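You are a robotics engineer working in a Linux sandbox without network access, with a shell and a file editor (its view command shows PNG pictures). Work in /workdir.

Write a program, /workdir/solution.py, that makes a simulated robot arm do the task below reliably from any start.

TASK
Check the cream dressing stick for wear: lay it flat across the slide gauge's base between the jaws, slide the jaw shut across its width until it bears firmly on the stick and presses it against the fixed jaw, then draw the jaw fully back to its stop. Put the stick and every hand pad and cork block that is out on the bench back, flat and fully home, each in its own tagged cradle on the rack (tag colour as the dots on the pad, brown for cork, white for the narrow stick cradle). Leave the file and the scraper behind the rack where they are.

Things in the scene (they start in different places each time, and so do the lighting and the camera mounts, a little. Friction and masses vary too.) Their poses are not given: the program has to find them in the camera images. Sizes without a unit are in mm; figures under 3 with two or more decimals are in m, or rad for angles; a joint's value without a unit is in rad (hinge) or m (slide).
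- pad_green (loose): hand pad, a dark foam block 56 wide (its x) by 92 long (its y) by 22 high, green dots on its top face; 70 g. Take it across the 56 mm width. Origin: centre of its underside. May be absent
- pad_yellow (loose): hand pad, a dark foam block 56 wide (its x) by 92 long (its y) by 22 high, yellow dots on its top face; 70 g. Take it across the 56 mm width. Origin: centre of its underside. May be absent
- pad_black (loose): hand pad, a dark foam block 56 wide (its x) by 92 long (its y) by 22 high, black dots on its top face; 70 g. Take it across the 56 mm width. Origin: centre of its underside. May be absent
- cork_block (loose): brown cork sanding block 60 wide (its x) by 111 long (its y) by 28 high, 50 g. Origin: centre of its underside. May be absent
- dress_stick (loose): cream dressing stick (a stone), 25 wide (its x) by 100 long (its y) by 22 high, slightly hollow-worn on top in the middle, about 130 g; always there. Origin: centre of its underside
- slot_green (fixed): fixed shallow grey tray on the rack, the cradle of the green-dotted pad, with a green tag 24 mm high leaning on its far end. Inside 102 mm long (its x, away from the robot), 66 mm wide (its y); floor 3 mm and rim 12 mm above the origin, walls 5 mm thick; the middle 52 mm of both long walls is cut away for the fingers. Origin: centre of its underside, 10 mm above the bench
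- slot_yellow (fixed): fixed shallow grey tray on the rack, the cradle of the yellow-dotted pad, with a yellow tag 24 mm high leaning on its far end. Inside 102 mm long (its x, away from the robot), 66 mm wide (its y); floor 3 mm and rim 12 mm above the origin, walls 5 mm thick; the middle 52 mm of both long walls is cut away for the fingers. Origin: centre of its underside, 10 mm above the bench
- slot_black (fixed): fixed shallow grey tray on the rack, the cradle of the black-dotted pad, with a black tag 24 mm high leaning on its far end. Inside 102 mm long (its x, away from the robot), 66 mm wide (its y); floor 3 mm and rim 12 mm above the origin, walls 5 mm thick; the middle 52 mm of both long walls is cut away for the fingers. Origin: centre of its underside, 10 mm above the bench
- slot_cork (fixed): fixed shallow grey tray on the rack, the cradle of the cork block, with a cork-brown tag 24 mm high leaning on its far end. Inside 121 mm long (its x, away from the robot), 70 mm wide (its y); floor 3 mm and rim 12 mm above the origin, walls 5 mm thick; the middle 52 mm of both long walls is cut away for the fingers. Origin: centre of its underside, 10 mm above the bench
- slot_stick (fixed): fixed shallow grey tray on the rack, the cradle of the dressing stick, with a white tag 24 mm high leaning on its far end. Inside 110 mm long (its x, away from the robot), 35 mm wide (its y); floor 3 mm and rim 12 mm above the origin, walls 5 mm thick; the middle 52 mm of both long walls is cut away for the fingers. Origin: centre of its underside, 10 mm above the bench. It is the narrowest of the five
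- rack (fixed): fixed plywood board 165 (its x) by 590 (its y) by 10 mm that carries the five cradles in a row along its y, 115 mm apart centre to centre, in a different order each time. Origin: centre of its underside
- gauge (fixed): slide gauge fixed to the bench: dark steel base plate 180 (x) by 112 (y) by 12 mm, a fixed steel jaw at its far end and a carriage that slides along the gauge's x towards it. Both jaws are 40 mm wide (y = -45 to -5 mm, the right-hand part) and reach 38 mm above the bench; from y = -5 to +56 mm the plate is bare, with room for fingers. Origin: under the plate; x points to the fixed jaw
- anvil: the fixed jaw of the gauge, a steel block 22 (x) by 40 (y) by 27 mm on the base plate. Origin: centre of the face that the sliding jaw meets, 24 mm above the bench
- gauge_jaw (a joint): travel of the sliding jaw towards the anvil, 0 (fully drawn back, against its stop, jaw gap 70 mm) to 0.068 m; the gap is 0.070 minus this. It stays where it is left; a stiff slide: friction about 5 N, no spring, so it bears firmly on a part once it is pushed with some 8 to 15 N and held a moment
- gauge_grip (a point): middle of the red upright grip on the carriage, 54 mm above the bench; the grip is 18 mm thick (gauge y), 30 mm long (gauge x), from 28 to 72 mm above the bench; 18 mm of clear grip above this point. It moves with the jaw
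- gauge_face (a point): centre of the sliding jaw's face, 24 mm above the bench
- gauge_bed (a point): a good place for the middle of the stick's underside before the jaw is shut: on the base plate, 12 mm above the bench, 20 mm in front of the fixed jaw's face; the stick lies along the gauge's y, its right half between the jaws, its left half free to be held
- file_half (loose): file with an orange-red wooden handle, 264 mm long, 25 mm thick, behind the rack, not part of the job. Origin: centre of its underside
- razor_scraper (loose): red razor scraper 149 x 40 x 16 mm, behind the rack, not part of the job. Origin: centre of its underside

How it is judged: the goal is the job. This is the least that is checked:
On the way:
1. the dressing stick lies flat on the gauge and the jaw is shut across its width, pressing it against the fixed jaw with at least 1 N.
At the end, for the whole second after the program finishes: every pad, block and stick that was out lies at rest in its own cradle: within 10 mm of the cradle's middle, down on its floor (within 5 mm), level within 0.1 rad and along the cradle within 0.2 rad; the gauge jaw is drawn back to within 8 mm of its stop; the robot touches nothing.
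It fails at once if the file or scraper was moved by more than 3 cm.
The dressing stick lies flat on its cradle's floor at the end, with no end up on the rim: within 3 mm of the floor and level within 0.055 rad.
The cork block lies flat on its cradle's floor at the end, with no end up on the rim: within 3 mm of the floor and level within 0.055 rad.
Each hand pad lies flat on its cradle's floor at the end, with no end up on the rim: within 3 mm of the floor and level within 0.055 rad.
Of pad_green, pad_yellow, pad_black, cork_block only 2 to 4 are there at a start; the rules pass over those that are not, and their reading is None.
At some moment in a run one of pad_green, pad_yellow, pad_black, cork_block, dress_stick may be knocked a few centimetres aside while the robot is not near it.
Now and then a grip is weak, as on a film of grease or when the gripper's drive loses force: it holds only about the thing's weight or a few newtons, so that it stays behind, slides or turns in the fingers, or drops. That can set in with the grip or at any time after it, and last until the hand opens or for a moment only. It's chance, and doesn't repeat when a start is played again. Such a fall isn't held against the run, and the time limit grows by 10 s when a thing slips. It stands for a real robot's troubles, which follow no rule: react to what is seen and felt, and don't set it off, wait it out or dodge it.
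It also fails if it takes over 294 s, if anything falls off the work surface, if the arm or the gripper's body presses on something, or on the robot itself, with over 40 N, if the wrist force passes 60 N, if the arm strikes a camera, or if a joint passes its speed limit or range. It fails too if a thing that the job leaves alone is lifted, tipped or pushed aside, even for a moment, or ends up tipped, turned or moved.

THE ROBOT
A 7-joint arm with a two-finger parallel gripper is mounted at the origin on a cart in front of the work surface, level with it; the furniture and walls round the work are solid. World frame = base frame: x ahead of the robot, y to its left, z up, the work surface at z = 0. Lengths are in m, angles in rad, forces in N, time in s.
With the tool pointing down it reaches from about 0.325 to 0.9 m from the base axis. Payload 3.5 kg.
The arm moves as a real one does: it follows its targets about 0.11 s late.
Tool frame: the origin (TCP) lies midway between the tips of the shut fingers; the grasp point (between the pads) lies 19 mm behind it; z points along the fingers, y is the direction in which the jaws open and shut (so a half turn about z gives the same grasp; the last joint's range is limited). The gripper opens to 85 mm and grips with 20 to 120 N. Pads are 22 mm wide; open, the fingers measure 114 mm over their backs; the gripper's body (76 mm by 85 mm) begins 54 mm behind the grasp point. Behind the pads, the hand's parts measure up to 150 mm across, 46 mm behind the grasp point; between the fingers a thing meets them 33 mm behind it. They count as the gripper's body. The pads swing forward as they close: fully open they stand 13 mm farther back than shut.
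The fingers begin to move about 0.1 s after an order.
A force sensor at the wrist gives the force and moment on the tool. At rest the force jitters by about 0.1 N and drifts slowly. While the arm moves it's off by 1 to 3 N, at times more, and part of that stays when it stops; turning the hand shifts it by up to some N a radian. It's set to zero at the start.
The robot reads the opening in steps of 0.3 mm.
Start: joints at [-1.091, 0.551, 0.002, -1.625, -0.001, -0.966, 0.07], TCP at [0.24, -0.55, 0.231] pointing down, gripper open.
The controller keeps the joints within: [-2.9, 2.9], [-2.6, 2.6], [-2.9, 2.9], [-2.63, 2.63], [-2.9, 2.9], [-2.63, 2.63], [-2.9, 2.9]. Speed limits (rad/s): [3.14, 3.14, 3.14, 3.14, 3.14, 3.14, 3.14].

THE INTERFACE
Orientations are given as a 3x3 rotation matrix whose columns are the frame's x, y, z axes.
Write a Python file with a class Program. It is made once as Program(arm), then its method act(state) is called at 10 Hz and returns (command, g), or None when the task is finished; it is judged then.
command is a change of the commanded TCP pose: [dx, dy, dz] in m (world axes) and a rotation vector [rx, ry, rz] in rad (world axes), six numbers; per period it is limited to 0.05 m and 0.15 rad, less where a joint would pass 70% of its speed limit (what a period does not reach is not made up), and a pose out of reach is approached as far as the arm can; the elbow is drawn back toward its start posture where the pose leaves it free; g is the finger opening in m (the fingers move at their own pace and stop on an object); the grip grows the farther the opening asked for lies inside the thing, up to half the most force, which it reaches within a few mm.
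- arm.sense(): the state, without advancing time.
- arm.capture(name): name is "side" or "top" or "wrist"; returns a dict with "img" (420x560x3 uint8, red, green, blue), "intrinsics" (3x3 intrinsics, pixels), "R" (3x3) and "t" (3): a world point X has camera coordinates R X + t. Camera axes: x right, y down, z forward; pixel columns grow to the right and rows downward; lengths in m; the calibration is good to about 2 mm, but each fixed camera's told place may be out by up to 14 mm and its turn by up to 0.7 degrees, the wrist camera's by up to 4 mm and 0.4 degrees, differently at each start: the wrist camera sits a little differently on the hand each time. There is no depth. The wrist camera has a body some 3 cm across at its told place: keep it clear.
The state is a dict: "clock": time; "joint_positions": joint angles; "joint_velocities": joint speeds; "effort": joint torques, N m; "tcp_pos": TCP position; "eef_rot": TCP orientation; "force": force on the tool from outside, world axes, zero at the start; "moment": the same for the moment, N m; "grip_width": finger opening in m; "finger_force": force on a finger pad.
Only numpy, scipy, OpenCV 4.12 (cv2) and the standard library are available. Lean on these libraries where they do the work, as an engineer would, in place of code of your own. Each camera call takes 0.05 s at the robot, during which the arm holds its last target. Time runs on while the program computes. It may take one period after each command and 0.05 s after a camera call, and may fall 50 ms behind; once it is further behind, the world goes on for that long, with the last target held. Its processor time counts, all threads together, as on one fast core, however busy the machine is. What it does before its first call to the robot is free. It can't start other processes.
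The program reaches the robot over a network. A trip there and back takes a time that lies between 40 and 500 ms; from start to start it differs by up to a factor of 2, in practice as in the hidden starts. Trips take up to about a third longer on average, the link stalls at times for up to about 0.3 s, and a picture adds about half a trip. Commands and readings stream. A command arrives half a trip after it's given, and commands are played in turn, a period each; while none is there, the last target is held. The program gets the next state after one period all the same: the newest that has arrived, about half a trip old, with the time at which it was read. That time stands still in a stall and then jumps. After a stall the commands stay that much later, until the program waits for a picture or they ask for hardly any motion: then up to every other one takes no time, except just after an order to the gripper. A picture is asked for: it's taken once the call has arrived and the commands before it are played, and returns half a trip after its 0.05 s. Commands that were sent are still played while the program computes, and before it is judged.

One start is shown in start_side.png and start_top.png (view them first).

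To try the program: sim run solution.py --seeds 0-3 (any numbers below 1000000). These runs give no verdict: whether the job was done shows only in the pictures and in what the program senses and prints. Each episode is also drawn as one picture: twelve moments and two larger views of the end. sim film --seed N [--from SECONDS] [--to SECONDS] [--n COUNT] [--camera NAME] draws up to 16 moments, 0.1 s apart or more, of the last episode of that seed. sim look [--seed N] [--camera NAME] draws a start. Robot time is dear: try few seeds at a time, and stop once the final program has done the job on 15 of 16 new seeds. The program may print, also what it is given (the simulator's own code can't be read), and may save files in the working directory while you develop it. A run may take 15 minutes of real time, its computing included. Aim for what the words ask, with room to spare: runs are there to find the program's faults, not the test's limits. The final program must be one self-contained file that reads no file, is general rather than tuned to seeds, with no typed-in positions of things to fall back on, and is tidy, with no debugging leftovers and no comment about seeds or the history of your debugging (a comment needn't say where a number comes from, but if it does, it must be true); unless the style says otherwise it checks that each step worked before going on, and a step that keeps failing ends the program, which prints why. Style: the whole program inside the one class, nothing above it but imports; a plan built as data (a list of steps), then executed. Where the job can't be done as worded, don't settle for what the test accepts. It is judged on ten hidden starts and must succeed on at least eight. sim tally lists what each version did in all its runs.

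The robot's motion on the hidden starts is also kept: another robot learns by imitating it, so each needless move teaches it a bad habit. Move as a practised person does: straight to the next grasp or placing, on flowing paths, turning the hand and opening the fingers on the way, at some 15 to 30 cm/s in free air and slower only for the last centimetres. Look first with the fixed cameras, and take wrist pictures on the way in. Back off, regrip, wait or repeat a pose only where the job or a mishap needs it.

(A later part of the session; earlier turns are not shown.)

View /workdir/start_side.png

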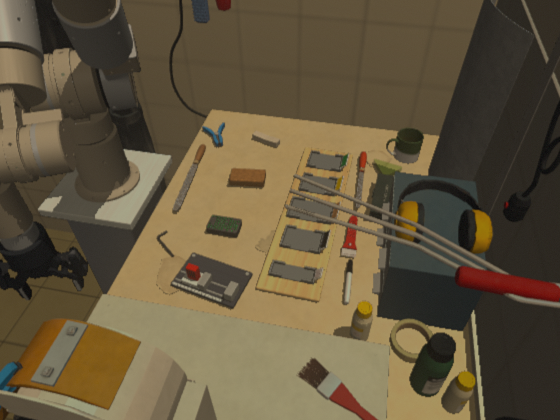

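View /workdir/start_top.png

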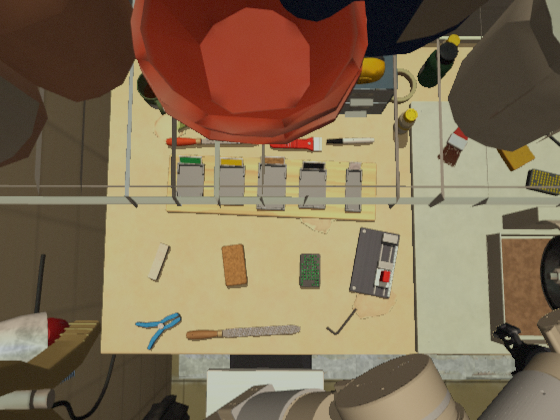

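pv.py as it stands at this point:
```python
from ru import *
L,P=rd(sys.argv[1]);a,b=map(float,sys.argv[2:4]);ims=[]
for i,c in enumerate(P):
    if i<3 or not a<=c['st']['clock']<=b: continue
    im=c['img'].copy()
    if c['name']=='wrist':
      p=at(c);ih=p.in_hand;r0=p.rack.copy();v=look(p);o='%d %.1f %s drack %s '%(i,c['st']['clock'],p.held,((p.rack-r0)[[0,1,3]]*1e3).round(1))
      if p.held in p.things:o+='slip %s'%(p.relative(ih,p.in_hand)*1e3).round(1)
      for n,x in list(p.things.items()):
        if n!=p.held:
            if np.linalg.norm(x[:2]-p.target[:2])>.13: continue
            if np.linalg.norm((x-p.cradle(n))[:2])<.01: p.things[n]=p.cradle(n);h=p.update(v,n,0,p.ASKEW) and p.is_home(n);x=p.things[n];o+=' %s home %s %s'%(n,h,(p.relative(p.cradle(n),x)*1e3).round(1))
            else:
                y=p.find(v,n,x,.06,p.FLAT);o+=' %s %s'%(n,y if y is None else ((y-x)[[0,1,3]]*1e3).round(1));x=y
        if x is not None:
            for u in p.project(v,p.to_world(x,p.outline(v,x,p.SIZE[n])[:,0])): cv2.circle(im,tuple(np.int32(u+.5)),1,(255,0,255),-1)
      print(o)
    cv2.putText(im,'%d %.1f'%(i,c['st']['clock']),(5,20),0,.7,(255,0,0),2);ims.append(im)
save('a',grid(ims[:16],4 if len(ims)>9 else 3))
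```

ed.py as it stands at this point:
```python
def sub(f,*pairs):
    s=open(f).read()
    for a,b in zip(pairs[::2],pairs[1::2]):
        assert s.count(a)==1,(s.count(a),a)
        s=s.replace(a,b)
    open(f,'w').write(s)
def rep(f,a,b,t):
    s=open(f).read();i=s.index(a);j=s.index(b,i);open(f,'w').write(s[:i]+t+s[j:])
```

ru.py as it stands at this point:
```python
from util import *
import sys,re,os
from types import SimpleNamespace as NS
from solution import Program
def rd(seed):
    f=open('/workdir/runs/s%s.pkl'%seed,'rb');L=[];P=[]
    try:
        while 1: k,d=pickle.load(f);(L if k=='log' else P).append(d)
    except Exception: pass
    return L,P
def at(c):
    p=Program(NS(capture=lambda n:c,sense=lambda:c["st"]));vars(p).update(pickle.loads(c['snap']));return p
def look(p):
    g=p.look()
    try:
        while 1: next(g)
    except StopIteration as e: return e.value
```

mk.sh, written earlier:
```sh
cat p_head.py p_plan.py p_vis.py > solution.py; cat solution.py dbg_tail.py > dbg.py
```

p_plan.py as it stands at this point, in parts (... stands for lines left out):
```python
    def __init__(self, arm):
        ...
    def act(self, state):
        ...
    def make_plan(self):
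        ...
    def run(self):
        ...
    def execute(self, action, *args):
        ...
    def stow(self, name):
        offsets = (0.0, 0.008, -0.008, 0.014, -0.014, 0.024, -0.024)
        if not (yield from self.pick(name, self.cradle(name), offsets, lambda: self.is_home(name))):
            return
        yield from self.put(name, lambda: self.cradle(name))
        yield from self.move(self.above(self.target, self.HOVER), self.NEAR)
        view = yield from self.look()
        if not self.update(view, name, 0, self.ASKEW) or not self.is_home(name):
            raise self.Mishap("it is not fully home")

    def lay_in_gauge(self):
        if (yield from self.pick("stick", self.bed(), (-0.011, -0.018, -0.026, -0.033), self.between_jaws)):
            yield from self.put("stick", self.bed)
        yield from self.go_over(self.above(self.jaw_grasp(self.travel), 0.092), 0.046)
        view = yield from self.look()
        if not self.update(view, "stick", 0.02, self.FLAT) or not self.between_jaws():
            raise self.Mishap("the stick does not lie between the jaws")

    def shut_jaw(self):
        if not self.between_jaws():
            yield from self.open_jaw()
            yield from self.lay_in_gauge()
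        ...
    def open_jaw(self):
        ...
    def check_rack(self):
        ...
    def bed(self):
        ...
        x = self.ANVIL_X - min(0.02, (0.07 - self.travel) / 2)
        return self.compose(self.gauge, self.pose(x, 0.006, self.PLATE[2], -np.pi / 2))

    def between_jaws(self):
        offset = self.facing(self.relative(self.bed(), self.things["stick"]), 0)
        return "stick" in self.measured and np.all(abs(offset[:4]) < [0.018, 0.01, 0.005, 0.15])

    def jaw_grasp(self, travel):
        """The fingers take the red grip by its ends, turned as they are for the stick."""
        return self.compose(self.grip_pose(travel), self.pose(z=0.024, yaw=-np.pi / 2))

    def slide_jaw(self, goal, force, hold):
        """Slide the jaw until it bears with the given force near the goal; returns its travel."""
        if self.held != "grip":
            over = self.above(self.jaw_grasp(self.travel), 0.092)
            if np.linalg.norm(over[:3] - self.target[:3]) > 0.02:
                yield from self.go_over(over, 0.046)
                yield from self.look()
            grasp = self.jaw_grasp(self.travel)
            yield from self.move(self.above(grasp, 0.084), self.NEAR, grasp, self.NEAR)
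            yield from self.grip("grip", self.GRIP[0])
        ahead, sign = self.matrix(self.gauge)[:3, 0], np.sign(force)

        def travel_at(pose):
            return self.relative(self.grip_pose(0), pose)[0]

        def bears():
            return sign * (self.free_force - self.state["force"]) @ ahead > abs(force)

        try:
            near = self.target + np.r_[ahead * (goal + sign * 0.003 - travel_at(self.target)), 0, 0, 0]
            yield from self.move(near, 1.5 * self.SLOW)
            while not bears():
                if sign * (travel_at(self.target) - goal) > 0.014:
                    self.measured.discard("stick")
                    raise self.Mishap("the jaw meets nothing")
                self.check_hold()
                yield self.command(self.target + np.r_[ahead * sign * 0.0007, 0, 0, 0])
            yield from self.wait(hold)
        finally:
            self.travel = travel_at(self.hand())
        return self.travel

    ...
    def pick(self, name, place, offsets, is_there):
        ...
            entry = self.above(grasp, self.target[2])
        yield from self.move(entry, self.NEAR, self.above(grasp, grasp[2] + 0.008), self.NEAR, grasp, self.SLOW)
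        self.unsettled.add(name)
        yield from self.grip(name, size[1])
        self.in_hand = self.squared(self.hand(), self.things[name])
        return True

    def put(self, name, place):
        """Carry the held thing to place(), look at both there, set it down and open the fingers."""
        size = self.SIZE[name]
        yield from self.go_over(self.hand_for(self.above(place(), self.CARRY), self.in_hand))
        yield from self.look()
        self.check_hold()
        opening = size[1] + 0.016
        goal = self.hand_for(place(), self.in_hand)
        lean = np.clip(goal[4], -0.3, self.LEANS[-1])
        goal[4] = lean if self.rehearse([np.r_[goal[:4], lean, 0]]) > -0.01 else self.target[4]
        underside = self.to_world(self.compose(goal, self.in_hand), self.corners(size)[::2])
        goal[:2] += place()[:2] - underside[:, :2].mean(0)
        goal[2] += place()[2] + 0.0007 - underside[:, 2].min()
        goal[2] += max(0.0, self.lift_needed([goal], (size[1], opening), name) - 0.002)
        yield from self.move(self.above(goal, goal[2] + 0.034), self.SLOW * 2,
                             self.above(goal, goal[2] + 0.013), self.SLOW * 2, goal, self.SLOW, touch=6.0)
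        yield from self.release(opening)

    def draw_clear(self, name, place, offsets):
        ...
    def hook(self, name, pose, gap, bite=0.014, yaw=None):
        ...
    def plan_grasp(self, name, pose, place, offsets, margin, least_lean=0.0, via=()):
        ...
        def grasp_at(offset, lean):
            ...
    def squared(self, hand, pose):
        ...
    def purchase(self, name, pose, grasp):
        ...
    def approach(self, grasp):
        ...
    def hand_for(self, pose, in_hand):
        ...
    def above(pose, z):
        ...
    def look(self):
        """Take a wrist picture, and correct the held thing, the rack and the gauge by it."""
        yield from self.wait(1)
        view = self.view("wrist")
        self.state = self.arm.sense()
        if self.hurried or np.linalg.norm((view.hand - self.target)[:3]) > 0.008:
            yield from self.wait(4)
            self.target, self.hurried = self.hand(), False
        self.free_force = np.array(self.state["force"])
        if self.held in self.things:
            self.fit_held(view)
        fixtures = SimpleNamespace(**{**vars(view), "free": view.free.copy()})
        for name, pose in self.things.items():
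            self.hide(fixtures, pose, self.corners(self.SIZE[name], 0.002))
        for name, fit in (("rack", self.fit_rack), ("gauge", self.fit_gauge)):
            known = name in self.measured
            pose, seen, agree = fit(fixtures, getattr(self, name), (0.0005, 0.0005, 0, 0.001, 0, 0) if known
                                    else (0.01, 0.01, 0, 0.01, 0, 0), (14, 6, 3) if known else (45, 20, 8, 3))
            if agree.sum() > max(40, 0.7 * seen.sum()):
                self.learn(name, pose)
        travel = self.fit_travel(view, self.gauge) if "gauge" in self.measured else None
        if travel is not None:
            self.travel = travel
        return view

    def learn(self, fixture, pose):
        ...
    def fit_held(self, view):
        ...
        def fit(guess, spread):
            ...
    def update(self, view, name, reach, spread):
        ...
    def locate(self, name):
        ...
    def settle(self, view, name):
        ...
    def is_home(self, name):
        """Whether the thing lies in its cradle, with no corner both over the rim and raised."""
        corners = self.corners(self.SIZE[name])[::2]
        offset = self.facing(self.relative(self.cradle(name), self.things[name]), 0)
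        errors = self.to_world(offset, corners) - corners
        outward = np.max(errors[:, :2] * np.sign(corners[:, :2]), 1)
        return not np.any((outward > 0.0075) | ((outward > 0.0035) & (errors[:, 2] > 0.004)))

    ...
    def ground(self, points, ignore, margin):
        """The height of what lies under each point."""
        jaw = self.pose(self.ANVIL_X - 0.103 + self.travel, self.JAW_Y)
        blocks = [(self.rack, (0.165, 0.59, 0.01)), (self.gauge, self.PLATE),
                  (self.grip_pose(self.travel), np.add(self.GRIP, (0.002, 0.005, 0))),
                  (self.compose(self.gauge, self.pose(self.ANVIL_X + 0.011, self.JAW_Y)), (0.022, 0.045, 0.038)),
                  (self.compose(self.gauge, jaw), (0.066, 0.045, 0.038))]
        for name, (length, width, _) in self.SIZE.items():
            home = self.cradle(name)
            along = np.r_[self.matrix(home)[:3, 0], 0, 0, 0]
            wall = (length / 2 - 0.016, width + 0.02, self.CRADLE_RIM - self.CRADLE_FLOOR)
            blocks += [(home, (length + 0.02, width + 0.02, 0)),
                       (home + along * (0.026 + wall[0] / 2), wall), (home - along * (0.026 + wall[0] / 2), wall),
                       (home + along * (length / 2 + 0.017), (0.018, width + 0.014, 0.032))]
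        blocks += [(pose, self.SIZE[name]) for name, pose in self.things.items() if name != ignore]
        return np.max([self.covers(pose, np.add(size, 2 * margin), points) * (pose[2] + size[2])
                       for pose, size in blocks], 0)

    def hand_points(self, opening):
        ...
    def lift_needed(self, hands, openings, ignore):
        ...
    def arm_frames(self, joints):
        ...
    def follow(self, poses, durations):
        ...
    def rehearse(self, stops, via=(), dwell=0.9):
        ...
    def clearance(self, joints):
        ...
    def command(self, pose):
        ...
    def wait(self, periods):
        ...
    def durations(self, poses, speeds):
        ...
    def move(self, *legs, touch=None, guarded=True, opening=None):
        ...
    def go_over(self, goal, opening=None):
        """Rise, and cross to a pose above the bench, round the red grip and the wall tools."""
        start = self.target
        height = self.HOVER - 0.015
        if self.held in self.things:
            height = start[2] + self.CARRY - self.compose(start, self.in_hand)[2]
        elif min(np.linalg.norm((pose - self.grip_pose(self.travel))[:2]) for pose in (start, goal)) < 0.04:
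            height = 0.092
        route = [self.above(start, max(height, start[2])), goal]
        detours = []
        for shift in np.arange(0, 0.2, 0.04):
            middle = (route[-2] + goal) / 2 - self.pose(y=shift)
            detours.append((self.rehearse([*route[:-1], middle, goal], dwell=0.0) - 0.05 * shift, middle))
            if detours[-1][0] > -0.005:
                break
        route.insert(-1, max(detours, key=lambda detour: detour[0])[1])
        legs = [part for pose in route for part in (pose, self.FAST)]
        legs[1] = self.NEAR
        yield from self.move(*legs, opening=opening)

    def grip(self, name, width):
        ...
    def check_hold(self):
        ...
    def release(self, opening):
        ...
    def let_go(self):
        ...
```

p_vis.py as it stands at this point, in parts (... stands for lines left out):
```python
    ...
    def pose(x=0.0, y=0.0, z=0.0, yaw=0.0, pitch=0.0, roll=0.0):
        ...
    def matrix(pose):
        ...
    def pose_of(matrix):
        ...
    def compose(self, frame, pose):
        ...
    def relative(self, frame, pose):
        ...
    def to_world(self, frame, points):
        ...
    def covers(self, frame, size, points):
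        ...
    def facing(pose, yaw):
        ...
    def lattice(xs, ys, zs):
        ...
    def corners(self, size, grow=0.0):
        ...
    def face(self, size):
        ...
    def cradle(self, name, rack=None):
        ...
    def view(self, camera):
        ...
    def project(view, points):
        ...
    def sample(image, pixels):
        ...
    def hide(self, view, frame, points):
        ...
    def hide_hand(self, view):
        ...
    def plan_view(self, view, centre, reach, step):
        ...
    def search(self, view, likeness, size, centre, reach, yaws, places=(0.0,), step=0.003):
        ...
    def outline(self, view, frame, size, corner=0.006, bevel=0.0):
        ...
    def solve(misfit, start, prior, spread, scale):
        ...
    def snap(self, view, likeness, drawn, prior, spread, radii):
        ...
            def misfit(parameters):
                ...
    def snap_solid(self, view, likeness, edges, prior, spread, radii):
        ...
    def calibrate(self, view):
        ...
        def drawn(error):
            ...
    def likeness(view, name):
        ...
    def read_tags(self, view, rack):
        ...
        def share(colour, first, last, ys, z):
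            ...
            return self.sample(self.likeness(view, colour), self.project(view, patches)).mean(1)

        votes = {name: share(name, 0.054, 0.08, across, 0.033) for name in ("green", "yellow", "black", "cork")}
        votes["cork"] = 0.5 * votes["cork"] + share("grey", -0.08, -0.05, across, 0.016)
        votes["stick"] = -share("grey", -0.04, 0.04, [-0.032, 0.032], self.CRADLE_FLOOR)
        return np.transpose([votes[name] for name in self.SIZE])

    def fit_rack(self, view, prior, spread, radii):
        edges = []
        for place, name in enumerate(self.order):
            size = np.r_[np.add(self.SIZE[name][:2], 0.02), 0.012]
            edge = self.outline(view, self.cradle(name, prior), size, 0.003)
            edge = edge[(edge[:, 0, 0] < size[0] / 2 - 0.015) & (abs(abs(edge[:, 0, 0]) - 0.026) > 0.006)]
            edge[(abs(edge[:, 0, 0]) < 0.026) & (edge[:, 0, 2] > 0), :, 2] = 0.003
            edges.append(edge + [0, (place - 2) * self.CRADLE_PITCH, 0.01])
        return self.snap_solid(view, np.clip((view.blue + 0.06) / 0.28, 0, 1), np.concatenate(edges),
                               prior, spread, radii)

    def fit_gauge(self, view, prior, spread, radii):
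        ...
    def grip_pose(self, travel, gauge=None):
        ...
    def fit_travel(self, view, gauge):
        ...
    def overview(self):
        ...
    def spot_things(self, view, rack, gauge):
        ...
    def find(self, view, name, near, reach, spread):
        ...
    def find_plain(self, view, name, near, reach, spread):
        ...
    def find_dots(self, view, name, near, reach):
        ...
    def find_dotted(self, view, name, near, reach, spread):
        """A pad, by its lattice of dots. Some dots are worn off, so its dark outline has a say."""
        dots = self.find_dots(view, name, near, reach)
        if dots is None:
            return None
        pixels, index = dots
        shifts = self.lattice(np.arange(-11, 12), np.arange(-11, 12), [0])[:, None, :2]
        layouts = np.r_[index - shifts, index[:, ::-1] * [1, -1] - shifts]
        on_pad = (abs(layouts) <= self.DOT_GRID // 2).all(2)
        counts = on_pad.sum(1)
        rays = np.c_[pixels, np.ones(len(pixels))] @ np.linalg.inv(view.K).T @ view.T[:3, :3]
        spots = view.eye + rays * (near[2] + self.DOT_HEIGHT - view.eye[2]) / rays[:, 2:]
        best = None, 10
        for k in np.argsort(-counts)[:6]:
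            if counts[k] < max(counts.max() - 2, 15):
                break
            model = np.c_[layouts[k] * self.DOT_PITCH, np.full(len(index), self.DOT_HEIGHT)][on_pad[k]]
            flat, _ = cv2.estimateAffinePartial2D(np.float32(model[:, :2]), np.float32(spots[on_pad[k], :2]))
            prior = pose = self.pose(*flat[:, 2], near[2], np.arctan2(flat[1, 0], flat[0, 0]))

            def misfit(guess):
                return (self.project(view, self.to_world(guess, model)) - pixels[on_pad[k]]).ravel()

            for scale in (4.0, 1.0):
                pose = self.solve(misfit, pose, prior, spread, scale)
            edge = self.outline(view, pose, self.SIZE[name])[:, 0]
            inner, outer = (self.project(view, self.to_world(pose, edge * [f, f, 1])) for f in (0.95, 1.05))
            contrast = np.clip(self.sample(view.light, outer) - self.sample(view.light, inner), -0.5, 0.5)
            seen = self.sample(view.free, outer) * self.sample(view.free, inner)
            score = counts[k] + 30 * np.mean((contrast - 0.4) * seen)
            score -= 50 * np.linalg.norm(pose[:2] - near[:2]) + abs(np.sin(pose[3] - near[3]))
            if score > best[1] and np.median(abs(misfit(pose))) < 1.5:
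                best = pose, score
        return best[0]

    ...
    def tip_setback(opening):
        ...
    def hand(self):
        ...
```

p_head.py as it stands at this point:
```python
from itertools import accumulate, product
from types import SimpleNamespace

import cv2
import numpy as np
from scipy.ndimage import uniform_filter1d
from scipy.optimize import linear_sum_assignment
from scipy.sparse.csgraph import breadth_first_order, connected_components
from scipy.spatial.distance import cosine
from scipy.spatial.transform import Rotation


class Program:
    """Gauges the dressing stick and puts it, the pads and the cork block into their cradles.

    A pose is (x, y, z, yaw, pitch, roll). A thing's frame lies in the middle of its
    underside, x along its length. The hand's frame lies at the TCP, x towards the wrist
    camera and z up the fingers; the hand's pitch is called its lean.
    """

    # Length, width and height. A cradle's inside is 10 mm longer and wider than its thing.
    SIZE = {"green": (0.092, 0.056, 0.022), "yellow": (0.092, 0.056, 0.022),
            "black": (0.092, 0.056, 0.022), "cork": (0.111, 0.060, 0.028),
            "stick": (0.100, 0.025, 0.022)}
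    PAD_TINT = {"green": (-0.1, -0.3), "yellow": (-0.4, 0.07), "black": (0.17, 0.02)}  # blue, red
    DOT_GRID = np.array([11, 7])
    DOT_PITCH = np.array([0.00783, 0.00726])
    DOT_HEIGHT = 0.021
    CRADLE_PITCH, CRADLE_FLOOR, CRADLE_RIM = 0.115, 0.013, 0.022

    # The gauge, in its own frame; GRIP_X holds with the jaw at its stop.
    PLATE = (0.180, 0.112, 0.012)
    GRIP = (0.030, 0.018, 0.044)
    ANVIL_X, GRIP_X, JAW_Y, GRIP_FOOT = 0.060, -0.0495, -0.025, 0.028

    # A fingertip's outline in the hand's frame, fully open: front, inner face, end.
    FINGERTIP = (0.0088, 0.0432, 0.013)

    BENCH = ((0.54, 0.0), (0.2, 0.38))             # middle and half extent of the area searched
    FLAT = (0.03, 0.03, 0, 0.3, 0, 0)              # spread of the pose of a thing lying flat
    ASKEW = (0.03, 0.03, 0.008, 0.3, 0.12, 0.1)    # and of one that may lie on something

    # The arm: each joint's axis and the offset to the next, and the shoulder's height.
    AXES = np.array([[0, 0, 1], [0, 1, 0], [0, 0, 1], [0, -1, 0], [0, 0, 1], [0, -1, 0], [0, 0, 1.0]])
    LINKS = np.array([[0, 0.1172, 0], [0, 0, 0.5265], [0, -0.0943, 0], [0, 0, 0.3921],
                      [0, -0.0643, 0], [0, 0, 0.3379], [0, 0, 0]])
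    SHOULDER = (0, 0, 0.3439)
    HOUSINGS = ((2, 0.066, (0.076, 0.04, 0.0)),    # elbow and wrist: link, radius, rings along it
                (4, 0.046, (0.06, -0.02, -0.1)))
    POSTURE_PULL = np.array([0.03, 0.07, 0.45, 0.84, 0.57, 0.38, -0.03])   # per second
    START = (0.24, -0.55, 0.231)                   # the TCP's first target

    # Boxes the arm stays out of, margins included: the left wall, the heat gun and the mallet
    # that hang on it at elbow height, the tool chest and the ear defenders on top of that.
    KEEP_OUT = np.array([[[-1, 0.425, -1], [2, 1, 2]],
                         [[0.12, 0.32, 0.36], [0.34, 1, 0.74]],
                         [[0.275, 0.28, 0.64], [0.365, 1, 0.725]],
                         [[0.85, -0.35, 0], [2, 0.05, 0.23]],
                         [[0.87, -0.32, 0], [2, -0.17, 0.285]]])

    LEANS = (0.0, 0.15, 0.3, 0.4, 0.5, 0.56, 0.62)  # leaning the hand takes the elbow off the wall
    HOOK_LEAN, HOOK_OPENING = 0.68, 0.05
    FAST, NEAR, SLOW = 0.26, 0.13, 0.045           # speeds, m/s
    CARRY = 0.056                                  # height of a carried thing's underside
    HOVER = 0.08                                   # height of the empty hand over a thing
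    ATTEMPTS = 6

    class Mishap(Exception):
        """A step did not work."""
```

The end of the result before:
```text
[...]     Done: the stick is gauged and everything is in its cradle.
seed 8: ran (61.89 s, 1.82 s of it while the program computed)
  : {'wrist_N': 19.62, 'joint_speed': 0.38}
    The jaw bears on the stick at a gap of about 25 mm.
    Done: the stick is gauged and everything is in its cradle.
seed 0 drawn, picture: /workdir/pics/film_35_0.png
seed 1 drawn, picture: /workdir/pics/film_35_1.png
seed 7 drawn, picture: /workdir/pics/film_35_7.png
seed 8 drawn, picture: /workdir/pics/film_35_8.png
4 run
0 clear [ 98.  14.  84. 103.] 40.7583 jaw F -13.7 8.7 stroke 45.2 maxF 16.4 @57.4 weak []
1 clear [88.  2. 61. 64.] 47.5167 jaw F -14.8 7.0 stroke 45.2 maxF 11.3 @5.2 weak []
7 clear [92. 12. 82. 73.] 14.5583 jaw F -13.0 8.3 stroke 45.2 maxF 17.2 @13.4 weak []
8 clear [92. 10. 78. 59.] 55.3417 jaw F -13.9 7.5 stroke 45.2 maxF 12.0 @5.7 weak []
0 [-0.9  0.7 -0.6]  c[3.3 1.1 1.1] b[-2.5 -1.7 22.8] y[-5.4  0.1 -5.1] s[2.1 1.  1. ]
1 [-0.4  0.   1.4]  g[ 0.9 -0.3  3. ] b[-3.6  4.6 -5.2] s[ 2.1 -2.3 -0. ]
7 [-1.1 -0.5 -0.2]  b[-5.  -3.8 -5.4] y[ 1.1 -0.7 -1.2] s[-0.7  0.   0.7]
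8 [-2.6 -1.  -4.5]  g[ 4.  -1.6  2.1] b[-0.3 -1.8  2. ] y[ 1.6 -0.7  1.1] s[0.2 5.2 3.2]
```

```bash
cd /workdir; cp pics/a.png pics/b.png; for s in 0 7 8; do python3 pv.py $s 0 99 | cut -c1-230; done; python3 pv.py 1 0 99
```

View /workdir/pics/a.png

View /workdir/pics/b.png

```text
3 3.4 None drack [ 0.8 -3.   0. ]  black [-5.   0.6 34.9]
4 7.0 black drack [0. 0. 0.] slip [ 0.6 -0.   0.   0.   0.   0. ]
5 9.5 None drack [  6.6   1.7 -16.7]  black home True [-2.7 -1.9 -0.3 14.5  3.1  9.6]
6 11.6 None drack [0. 0. 0.]  cork [-19.5  -3.4  20.7] yellow [-14.4  -4.   35.3]
7 15.5 yellow drack [-0.3 -0.2 -1.5] slip [ 0.7 -0.1  0.   0.   0.   0. ]
8 17.8 None drack [-0.2  0.  -1.4]  yellow home True [ 0.6  0.1 -0.1  1.7  4.2  0.5]
9 20.0 None drack [0. 0. 0.]  cork [ 1.1 -0.2 -3.4] stick [-17.6  -5.    7.1]
10 24.3 None drack [0. 0. 0.]  cork [1.8 4.8 9.4]
11 28.3 cork drack [-0.7 -0.   0.1] slip [0.6 0.4 0.  0.  0.  0. ]
12 30.8 None drack [-0.4  0.2  0.3]  cork home True [  2.2  -0.8   1.1   3.6   3.4 -13.5]
13 33.2 None drack [0. 0. 0.]  stick [-1.1 -0.1 -4.3]
14 38.3 None drack [0. 0. 0.]  stick [1.6 5.6 0.8]
15 42.9 stick drack [ 1.6 -1.6  0.9] slip [ 1.1 -0.   0.   0.   0.   0. ]
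16 45.8 None drack [0. 0. 0.]  stick [ 0.4  1.2 13. ]
17 52.1 None drack [0. 0. 0.]  stick [  6.2   0.5 -18.3]
18 56.3 stick drack [ 0.1  1.3 -0.1] slip [-0.6 -0.2  0.   0.   0.   0. ] cork home True [  1.6   0.8   0.5  -9.5 -11.3  51.9] yellow home False [-7.7 -0.2 -0.7 -5.4  5.4 -4.2]
19 58.6 None drack [-0.6  0.3  0. ]  cork home True [  2.1   0.3   0.9 -15.  -22.2  47.2] yellow home True [-6.9  0.  -0.3 -6.9  4.3  1.9] stick home True [  2.6   0.6   4.8  -2.5 -95.3  12.5]
20 59.9 None drack [-0.8  0.7 -0.2]  yellow home True [-5.9  0.3 -1.4 -6.1  9.4  7.5] stick home True [  2.5   0.3   1.6  -6.3 -11.9 -18.1]
3 3.4 None drack [ 0.7 -4.5  0. ]  black [1.3 2.5 3.9]
4 7.5 black drack [  2.2   0.1 -16.3] slip [ 1.2 -0.   0.   0.   0.   0. ]
5 9.8 None drack [-0.1  0.1  0.1]  black home True [-0.4 -0.3 -0.9  4.4  4.8 -0.5]
6 11.4 None drack [0. 0. 0.]  yellow [-1.3  1.1 -3. ]
7 15.8 yellow drack [0. 0. 0.] slip [ 1.3 -0.   0.   0.   0.   0. ] black home True [-0.4 -0.3 -0.3  1.8  9.5 -1. ]
8 18.1 None drack [-0.5 -0.2  0.8]  black home False [ 7.8 -0.4 -0.5  3.1  6.6 -3. ] yellow home True [ 0.6 -0.  -0.2  3.   3.3 -2.6]
9 20.5 None drack [0. 0. 0.]  stick [-0.5  3.6  2.8]
10 25.8 None drack [0. 0. 0.]  stick [ 3.3  6.7 10.5]
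11 30.2 stick drack [ 1.2 -0.5  1.2] slip [ 0.7 -0.2  0.   0.   0.   0. ]
12 33.2 None drack [0. 0. 0.]  stick [-0.5  1.1 21.5]
13 39.2 None drack [0. 0. 0.]  stick [  7.5  -0.2 -22.3]
14 43.1 stick drack [-0.2  0.4  0.6] slip [ 0.6 -0.   0.   0.   0.   0. ]
15 45.5 None drack [ 0.1 -0.  -0.4]  stick home True [  1.   -2.    5.5  -4.7 -76.1 -92.6]
16 47.0 None drack [-1.  -0.4 -0.4]  black home True [-5.2 -3.6 -0.8 -6.2 -2.4 -0.2] stick home True [ -0.2   0.3   3.2  -0.6   2.8 -73.3]
3 3.7 None drack [0. 0. 0.]  yellow [ -1.3  12.3 -45.3] stick [3.  7.2 0.6]
4 7.6 yellow drack [-0.3 11.2 -4.7] slip [0.5 0.  0.  0.  0.  0. ]
5 10.0 None drack [-0.8 -0.2 -0.1]  yellow home True [ 0.6 -0.4 -0.6  3.1  7.7 -7.4]
6 11.5 None drack [0. 0. 0.]  black [  3.1  -2.9 -22. ] stick [-1.4  1.1 -0.6]
7 15.6 stick drack [0. 0. 0.] slip [ 0.3 -0.3  0.   0.   0.   0. ]
8 18.5 None drack [0. 0. 0.]  stick [-0.4 -0.7 16.8]
9 24.6 None drack [0. 0. 0.]  stick [  7.    1.1 -19.6]
10 28.6 stick drack [-0.   0.1  0.1] slip [-0. -0.  0.  0.  0.  0.] yellow home True [ 1.8 -0.1 -1.6  3.2  8.3 -8.9]
11 30.9 None drack [0.2 0.  0.3]  yellow home True [ 1.7 -0.2 -1.3  3.1  5.8 -3.8] stick home True [  0.7   0.3   1.9   1.1 -62.8  22.8]
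12 33.0 None drack [0. 0. 0.]  green None black [-3.3  0.5 -4.4]
13 37.8 None drack [0. 0. 0.]  black [6.7 5.3 3.2]
14 42.0 black drack [2.4 0.2 1.3] slip [ 0.7 -0.1  0.   0.   0.   0. ]
15 44.4 None drack [ 1.  -0.   0.7]  black home True [-1.4 -1.  -0.6 -3.  -0.8  2.3]
16 47.2 None drack [0. 0. 0.]  green [ -5.5   1.  -51.4]
17 52.6 None drack [0. 0. 0.]  green [4.9 4.9 0.3]
18 56.4 green drack [0. 0. 0.] slip [0.7 0.  0.  0.  0.  0. ] yellow home True [ -3.5  -1.    0.6   3.2   3.2 -15.2]
19 58.8 None drack [-0.7 -0.   0.6]  green home True [-0.1 -0.8 -0.5  3.1  4.8 -7.5] yellow home True [ -2.6  -1.    0.8   3.4   3.2 -14.7]
20 60.4 None drack [-2.4 -0.9 -3.1]  yellow home True [ 1.  -0.5 -1.5  4.2 11.3 -8.7] stick home True [ 0.4  5.1  1.3  0.4 -8.5  3. ]
3 3.3 None drack [ 2.2 -8.8  0. ]  green [-0.2  4.9 25.3]
4 7.3 green drack [-0.4  4.4  5.3] slip [ 0.8 -0.   0.   0.   0.   0. ]
5 9.7 None drack [ 0.   0.1 -0.6]  green home True [-0.3  0.1 -0.7  2.5 -1.2 -4.4]
6 11.3 None drack [0. 0. 0.]  black [ 3.6  5.3 25.2]
7 15.0 black drack [ 0.7 -0.  -0.3] slip [ 1.3 -0.1  0.   0.   0.   0. ] green home True [ 0.1 -0.1 -1.   3.8 -0.7 -0.9]
8 17.4 None drack [-0.2  0.  -0.8]  green home True [-0.2 -0.1 -1.1  5.8  1.3 -2.8] black home True [-1.6 -0.2 -1.6  0.7  0.2  5.3]
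9 19.4 None drack [0. 0. 0.]  stick [ 0.9  2.6 22.1]
10 24.8 None drack [0. 0. 0.]  stick [1.2 6.3 5.1]
11 29.2 stick drack [-0.6 -2.1 -0.7] slip [ 0.4 -0.5  0.   0.   0.   0. ]
12 32.0 None drack [0. 0. 0.]  stick [-3.2 -2.  29.7]
13 32.9 None drack [0. 0. 0.]  stick [  2.7   2.4 -29.9]
14 33.9 None drack [0. 0. 0.]  stick [ 0.  -0.3 20.6]
15 40.0 None drack [0. 0. 0.]  stick [  8.5   1.8 -24.8]
16 44.8 stick drack [0. 0. 0.] slip [ 0.3 -0.2  0.   0.   0.   0. ] green home True [-1.3  1.9 -0.4  5.3  4.2 -4.1]
17 47.2 None drack [-0.1  1.9 -0.1]  green home True [-1.   0.1 -0.1  5.6  2.1 -4.5] stick home True [  2.3  -1.5   3.4  -3.  -61.6  28.2]
18 48.8 None drack [-0.3  0.   0.8]  green home True [ 0.3  0.1 -0.8  8.1 15.1  2.7] black home True [-3.8  4.8 -1.1 -4.1  0.5  8.2]
```

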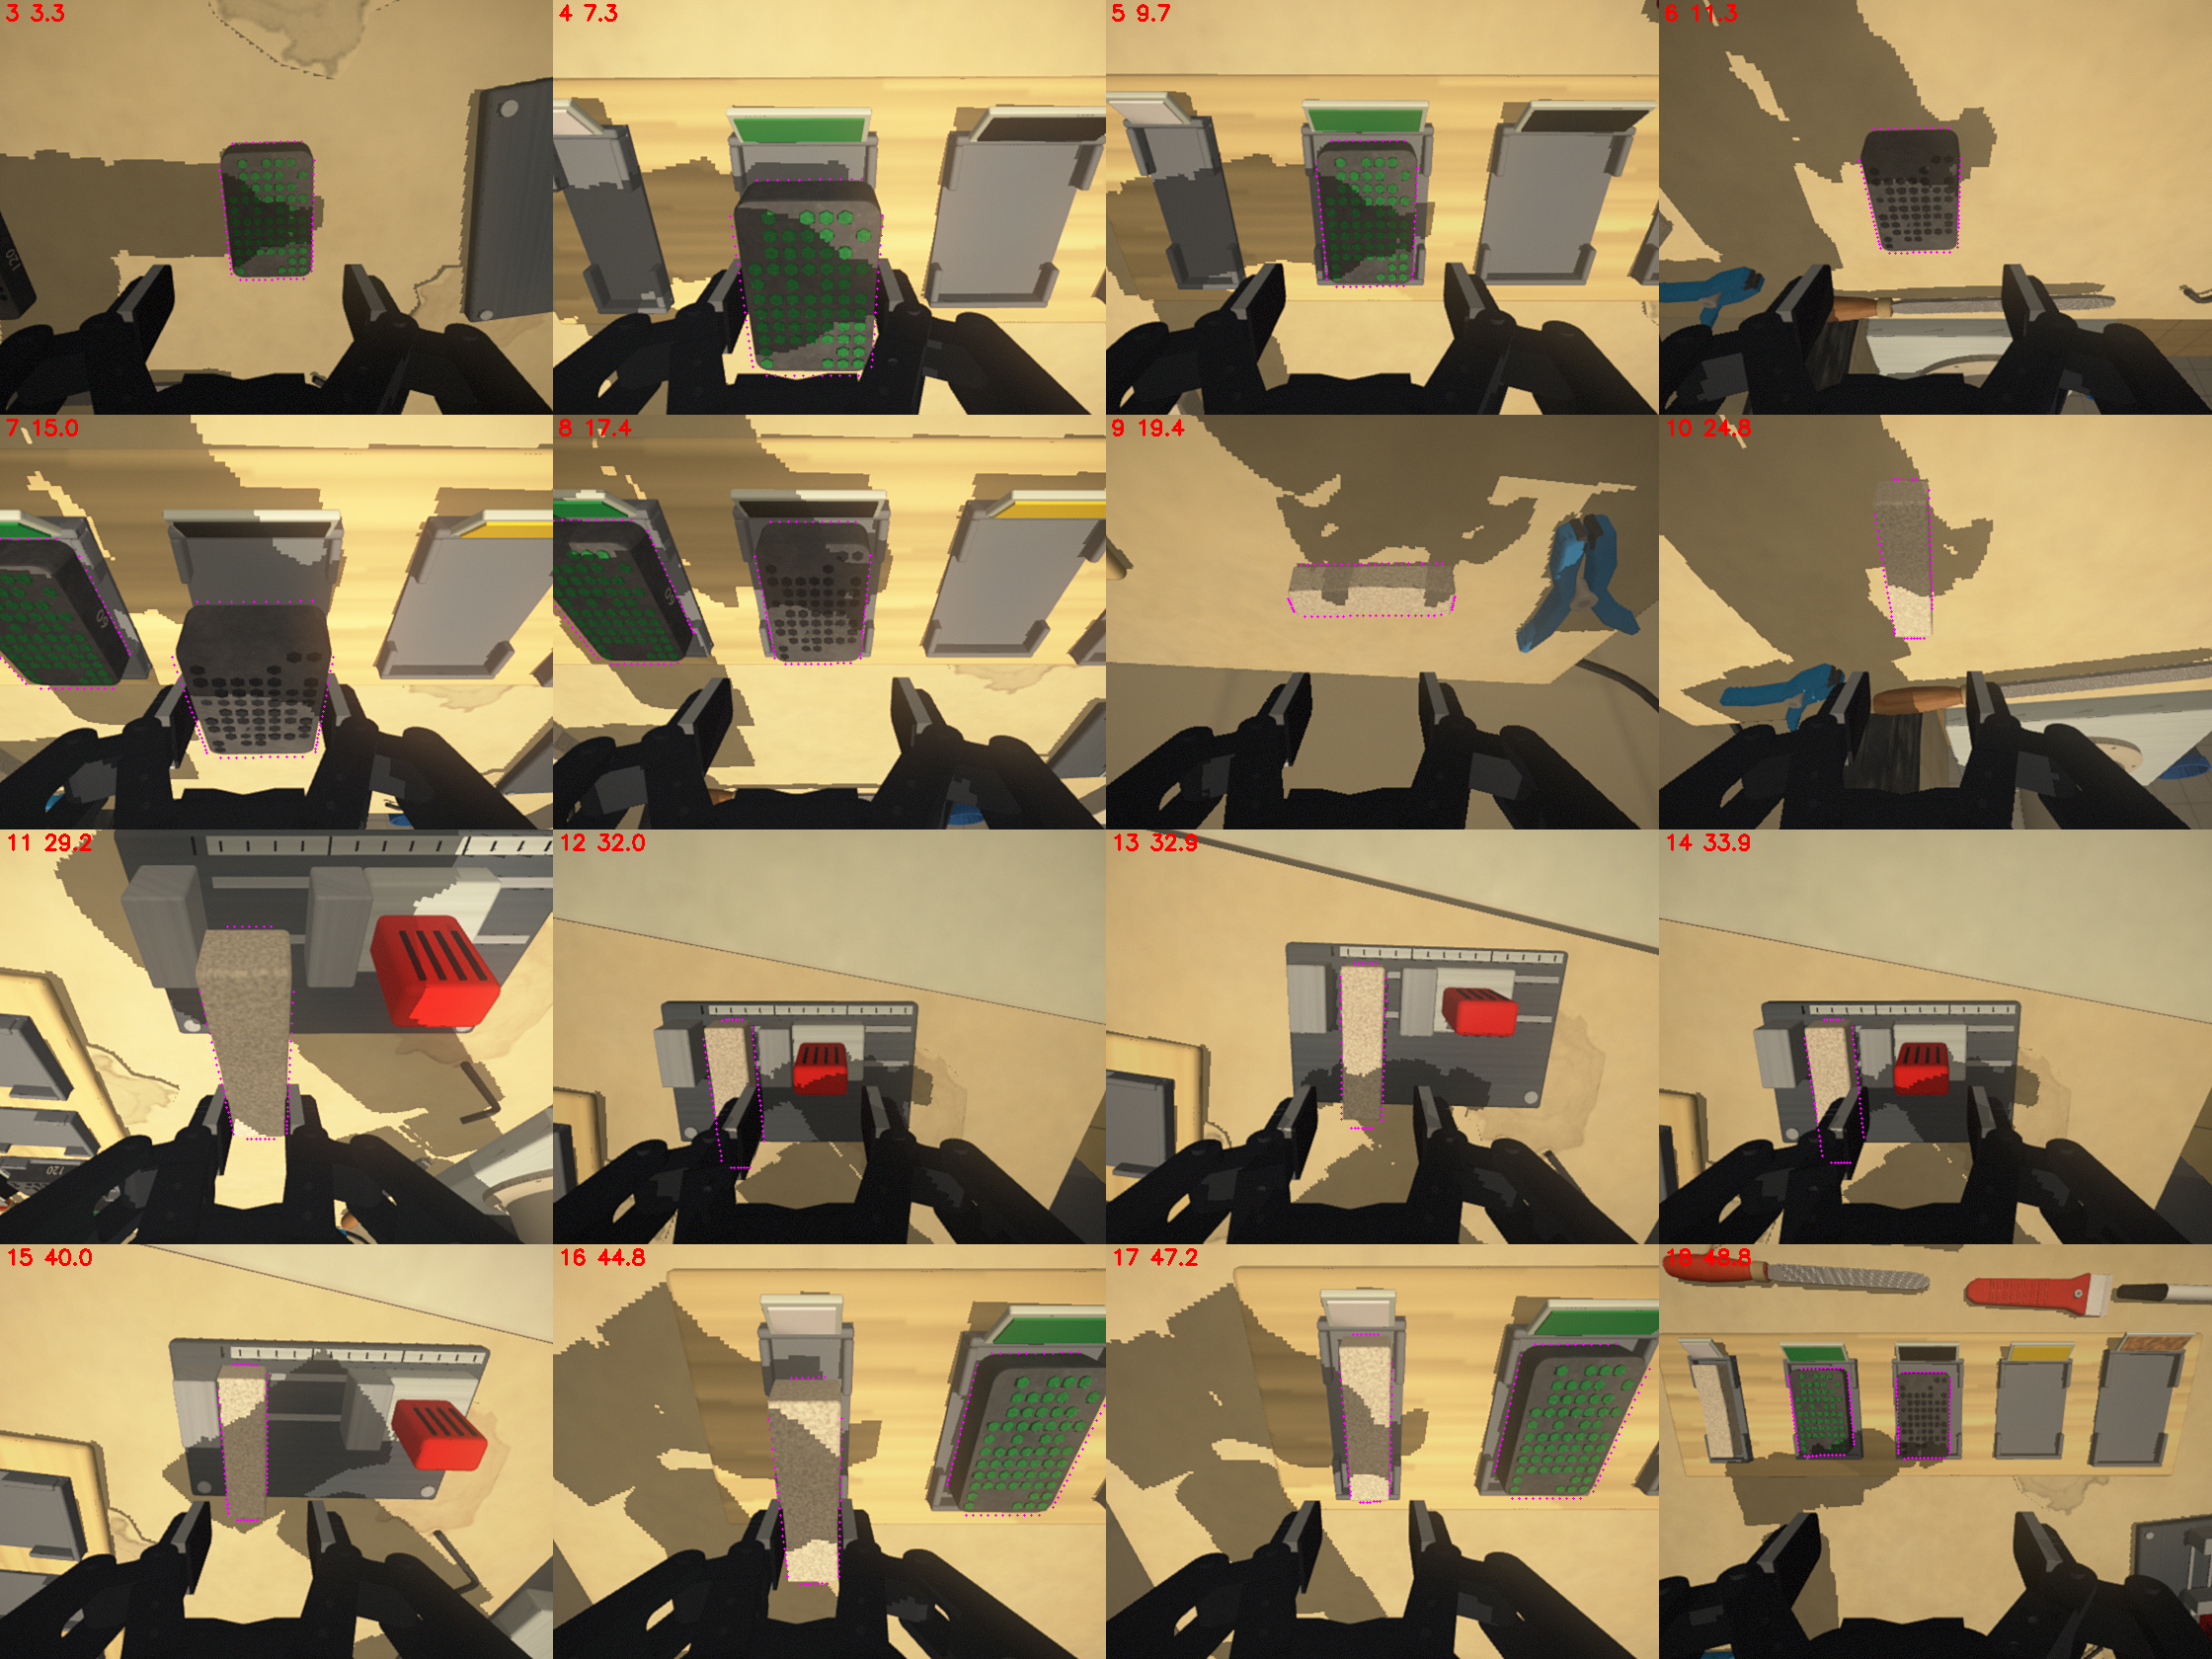

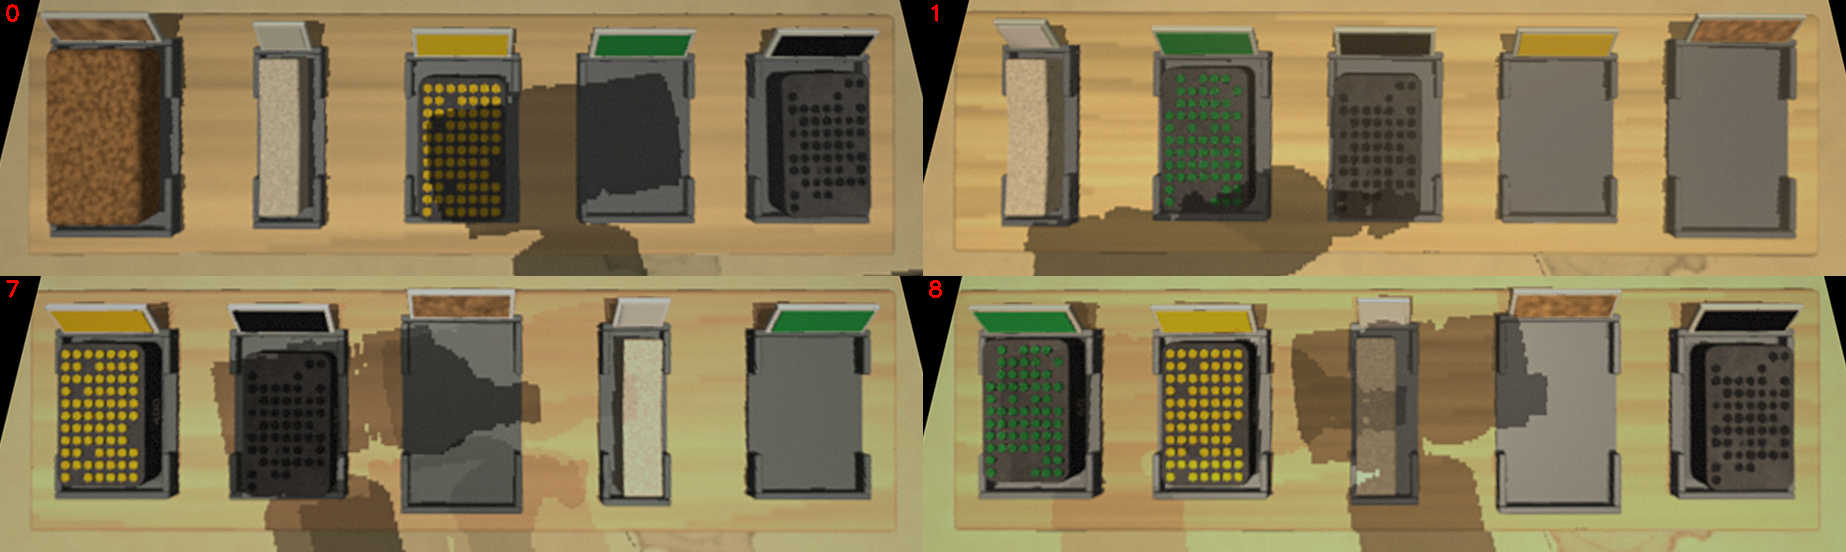

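```bash
cd /workdir; export OMP_NUM_THREADS=1; python3 - <<'E'
from ed import *
f='p_plan.py'
sub(f,'''        yield from self.go_over(self.above(self.jaw_grasp(self.travel), 0.092), 0.046)
        view''','''        yield from self.go_over(self.above(self.compose(self.bed(), self.pose(-0.01)), self.OVER_GRIP), 0.046)
        view''','''            over = self.above(self.jaw_grasp(self.travel), 0.092)
            if np.linalg.norm(over[:3] - self.target[:3]) > 0.02:
                yield from self.go_over(over, 0.046)
                yield from self.look()
            grasp = self.jaw_grasp(self.travel)
            yield from self.move(self.above(grasp, 0.084), self.NEAR, grasp, self.NEAR)''','''            if not self.covers(self.gauge, self.PLATE, self.target) or self.target[2] < self.OVER_GRIP - 0.005:
                yield from self.go_over(self.above(self.jaw_grasp(), self.OVER_GRIP), 0.046)
                yield from self.look()
            grasp, self.opening = self.jaw_grasp(), 0.046
            yield from self.move(self.above(grasp, self.OVER_GRIP + 0.003), self.FAST,
                                 self.above(grasp, 0.075), 1.5 * self.SLOW, grasp, self.NEAR)''',
'jaw_grasp(self, travel)','jaw_grasp(self)','self.compose(self.grip_pose(travel), self.pose(z=0.024','self.compose(self.grip_pose(self.travel), self.pose(z=0.024','height = 0.092','height = self.OVER_GRIP',
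'outward > 0.0075','outward > 0.0085',
'self.put(name, lambda: self.cradle(name))','self.put(name, "rack", lambda: self.cradle(name))','self.put("stick", self.bed)','self.put("stick", "gauge", self.bed)','def put(self, name, place)','def put(self, name, fixture, place)',
'''        yield from self.look()
        self.check_hold()
''','''        yield from self.look()
        if fixture not in self.measured:
            yield from self.go_over(self.target + self.pose(y=-0.05 * np.sign(self.target[1]), z=0.05))
            yield from self.look()
            if fixture not in self.measured:
                raise self.Mishap(f"the {fixture} is not in sight")
            yield from self.go_over(self.hand_for(self.above(place(), self.CARRY), self.in_hand))
        self.check_hold()
''','agree.sum() > max(40, 0.7 * seen.sum())','agree.sum() > max(40, 0.6 * seen.sum())')
sub('p_head.py','    ATTEMPTS','    OVER_GRIP = 0.092                              # and over the red grip\n    ATTEMPTS')
sub('p_vis.py','score -= 50 * np','score -= (50 if reach else 200) * np','''        return self.snap_solid(view, np.clip((view.blue + 0.06) / 0.28, 0, 1)''','''        board = self.outline(view, prior, self.BOARD, bevel=0.001)[::2]
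        edges.append(board[board[:, 0, 0] > self.BOARD[0] / 2 - 0.002, ::-1])
        return self.snap_solid(view, np.clip((view.blue + 0.12) / 0.28, 0, 1)''','''    def fit_rack(self, view, prior, spread, radii):
''','''    def fit_rack(self, view, prior, spread, radii):
        """By the cradles, which are bluer than the board, and its far edge, where the bench is."""
''')
sub('p_head.py','    CRADLE_PITCH,','    BOARD = (0.165, 0.590, 0.010)\n    CRADLE_PITCH,');sub(f,'(0.165, 0.59, 0.01)','self.BOARD')
E
sh mk.sh; cat > t9.py <<'E'
from ru import *
for s in sys.argv[1:]:
  L,P=rd(s);ref=at(P[-1]).rack
  for i,c in enumerate(P[3:]):
    p=at(c)
    if p.target[0]<.6: continue
    p.measured.discard('rack');p.rack=ref+[.015,-.015,0,.015,0,0];o=p.snap_solid;R=[]
    def ss(*a): r=o(*a);R.append((a,r));return r
    p.snap_solid=ss;look(p);a,r=[x for x in R if len(x[0][2])>200][0];m=a[2][:,0,0]>.08
    loc=lambda k:(p.relative(p.compose(ref,p.pose(y=p.target[1])),p.compose(k,p.pose(y=p.target[1])))[[0,1,3]]*1e3).round(1)
    print(s,i+3,p.held,'%.2f'%p.target[4],loc(r[0]),r[2].sum(),r[1].sum(),'board',r[2][m].sum(),r[1][m].sum(),'without',loc(o(a[0],a[1],a[2][~m],*a[3:])[0]))
E
python3 t9.py 0 1 7 8 5 6
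```

```text
0 4 black -0.00 [ 0.2  0.1 -1.4] 54 57 board 22 25 without [0.8 0.2 0.3]
0 5 None -0.00 [ 0.1  0.1 -1.4] 95 97 board 26 28 without [0.5 0.1 0.3]
0 7 yellow 0.56 [-1.5 -0.3 -1.6] 120 127 board 20 27 without [-0.  -0.2 -1.6]
0 8 None 0.56 [-1.5 -0.3 -2.1] 157 162 board 25 30 without [-0.3 -0.3 -4.4]
0 11 cork 0.56 [-2.8 -0.3 -0.4] 74 77 board 19 22 without [-1.1 -0.3 -0.9]
0 12 None 0.56 [-2.8 -0.  -0.3] 95 96 board 23 23 without [-1.5 -0.   0.5]
0 18 stick -0.00 [25.9  0.1 24.7] 62 88 board 20 35 without [29.  -0.3 -5.2]
0 19 None -0.00 [25.8  0.4 24.9] 89 120 board 23 39 without [-2.5  0.  -2.8]
0 20 None 0.00 [36.7  1.4 80.4] 109 231 board 28 71 without [-1.2  0.6 -1.1]
1 4 green 0.15 [-0.2  0.1 -0.9] 111 111 board 35 35 without [-0.4  0.1  2.8]
1 5 None 0.15 [-0.3  0.2 -1.6] 168 168 board 40 40 without [ 0.   0.2 -1.6]
1 7 black 0.50 [-0.3  0.1 -0.5] 110 110 board 28 28 without [ 0.8  0.1 -1.9]
1 8 None 0.50 [-0.3  0.1 -1.1] 138 138 board 32 32 without [ 0.8  0.1 -2.9]
1 16 stick 0.30 [-1.   0.  -1.1] 64 64 board 25 25 without [-0.5  0.   1.8]
1 17 None 0.30 [-1.   0.2 -1.5] 92 92 board 26 26 without [-0.2  0.2 -0.3]
1 18 None 0.00 [-0.3 -0.1 -2. ] 287 297 board 61 71 without [-0.5 -0.1  0.9]
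7 4 black 0.15 [ -3.8   0.2 -25. ] 61 101 board 6 34 without [ 0.2  0.2 -3.6]
7 5 None 0.15 [-0.7  0.2 -0.4] 139 156 board 23 39 without [-0.7  0.2 -2.2]
7 7 yellow 0.50 [-2.3  0.1  2.4] 53 56 board 20 23 without [-2.8  0.1  9.8]
7 8 None 0.50 [-2.3  0.1  2.4] 78 80 board 22 24 without [-2.8  0.1  6.5]
7 14 stick -0.00 [  1.1   0.9 -11. ] 64 125 board 6 37 without [-1.6  0.   7.4]
7 15 None -0.00 [-1.1  0.   5.9] 144 161 board 27 42 without [-0.   0.  -0.9]
7 16 None 0.00 [-1.6 -0.5 -0.5] 272 292 board 52 72 without [-1.2 -0.6 -0.4]
8 4 yellow 0.15 [-2.7 -0.  -1. ] 93 105 board 23 34 without [-2.1 -0.1 -0.6]
8 5 None 0.15 [-2.9 -0.2 -1.8] 157 167 board 30 39 without [-3.2 -0.2 -4.2]
8 10 stick -0.00 [-2.7 -0.1 -2.4] 98 106 board 29 37 without [-3.3 -0.1 -0.8]
8 11 None -0.00 [-2.7 -0.  -2.2] 138 148 board 31 41 without [-3.  -0.  -1.4]
8 14 black 0.40 [-1.3 -0.1 -2.8] 62 68 board 15 21 without [ 2.1 -0.2  8.8]
8 15 None 0.40 [-1.3 -0.1 -3.3] 103 113 board 18 24 without [ 0.8 -0.1  2.7]
8 18 green 0.50 [-5.3  0.2 -0.5] 48 49 board 22 23 without [-6.   0.1  7.8]
8 19 None 0.50 [-5.2 -0.  -0.4] 65 71 board 21 24 without [-5.   0.1  3.8]
8 20 None 0.00 [-3.1 -1.  -3.4] 262 286 board 48 72 without [-2.9 -1.  -4.3]
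5 7 stick 0.40 [-2.6  0.3  0.9] 81 81 board 24 24 without [-2.6  0.3  5. ]
5 8 None 0.26 [-2.2  0.4 -1.4] 124 124 board 27 27 without [-2.   0.5 -0.8]
5 9 None 0.28 [-2.4  0.4 -2. ] 131 131 board 28 28 without [-2.   0.4 -1.7]
5 10 stick 0.40 [-2.4  0.1 -1.4] 82 82 board 24 24 without [-2.4  0.1  2.5]
5 11 None 0.40 [-2.6  0.3 -0.1] 125 126 board 26 26 without [-2.2  0.3  0.6]
5 13 black -0.00 [32.5  0.3 -6. ] 60 133 board 17 35 without [ 0.6  0.4 -0. ]
5 14 None -0.00 [32.4  0.3 -1.6] 90 185 board 20 39 without [ 0.4  0.4 -0.3]
5 17 green 0.60 [-1.7 -0.  -2.8] 73 78 board 23 26 without [ 0.2 -0.   1. ]
5 18 None 0.60 [-0.3 -0.1 -2.1] 72 72 board 0 0 without [-0.5 -0.1 -2. ]
5 19 None 0.00 [ 12.3  -0.6 -57.9] 175 267 board 12 72 without [ 0.2 -0.1 -3.8]
6 4 green 0.30 [-4.6  0.  -0.7] 65 70 board 19 24 without [-4.6  0.  -0.1]
6 5 None 0.30 [-4.4  0.1  0.4] 111 117 board 20 26 without [-3.7  0.1 -1.6]
6 11 stick 0.00 [33.   0.3 -1.8] 76 153 board 24 35 without [-3.2  0.4  3.2]
6 12 None 0.00 [33.1  0.3  1.8] 100 187 board 27 39 without [-2.7  0.3 -0.3]
6 15 yellow 0.50 [ 0.5 -0.2  1. ] 50 70 board 0 20 without [ 1.2 -0.1  6.4]
6 16 None 0.50 [-2.  -0.1 -4.9] 83 99 board 7 23 without [ 0.  -0.   0.1]
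6 17 None 0.00 [-3.6 -0.  -1.7] 258 292 board 38 72 without [-3.7 -0.  -1. ]
```

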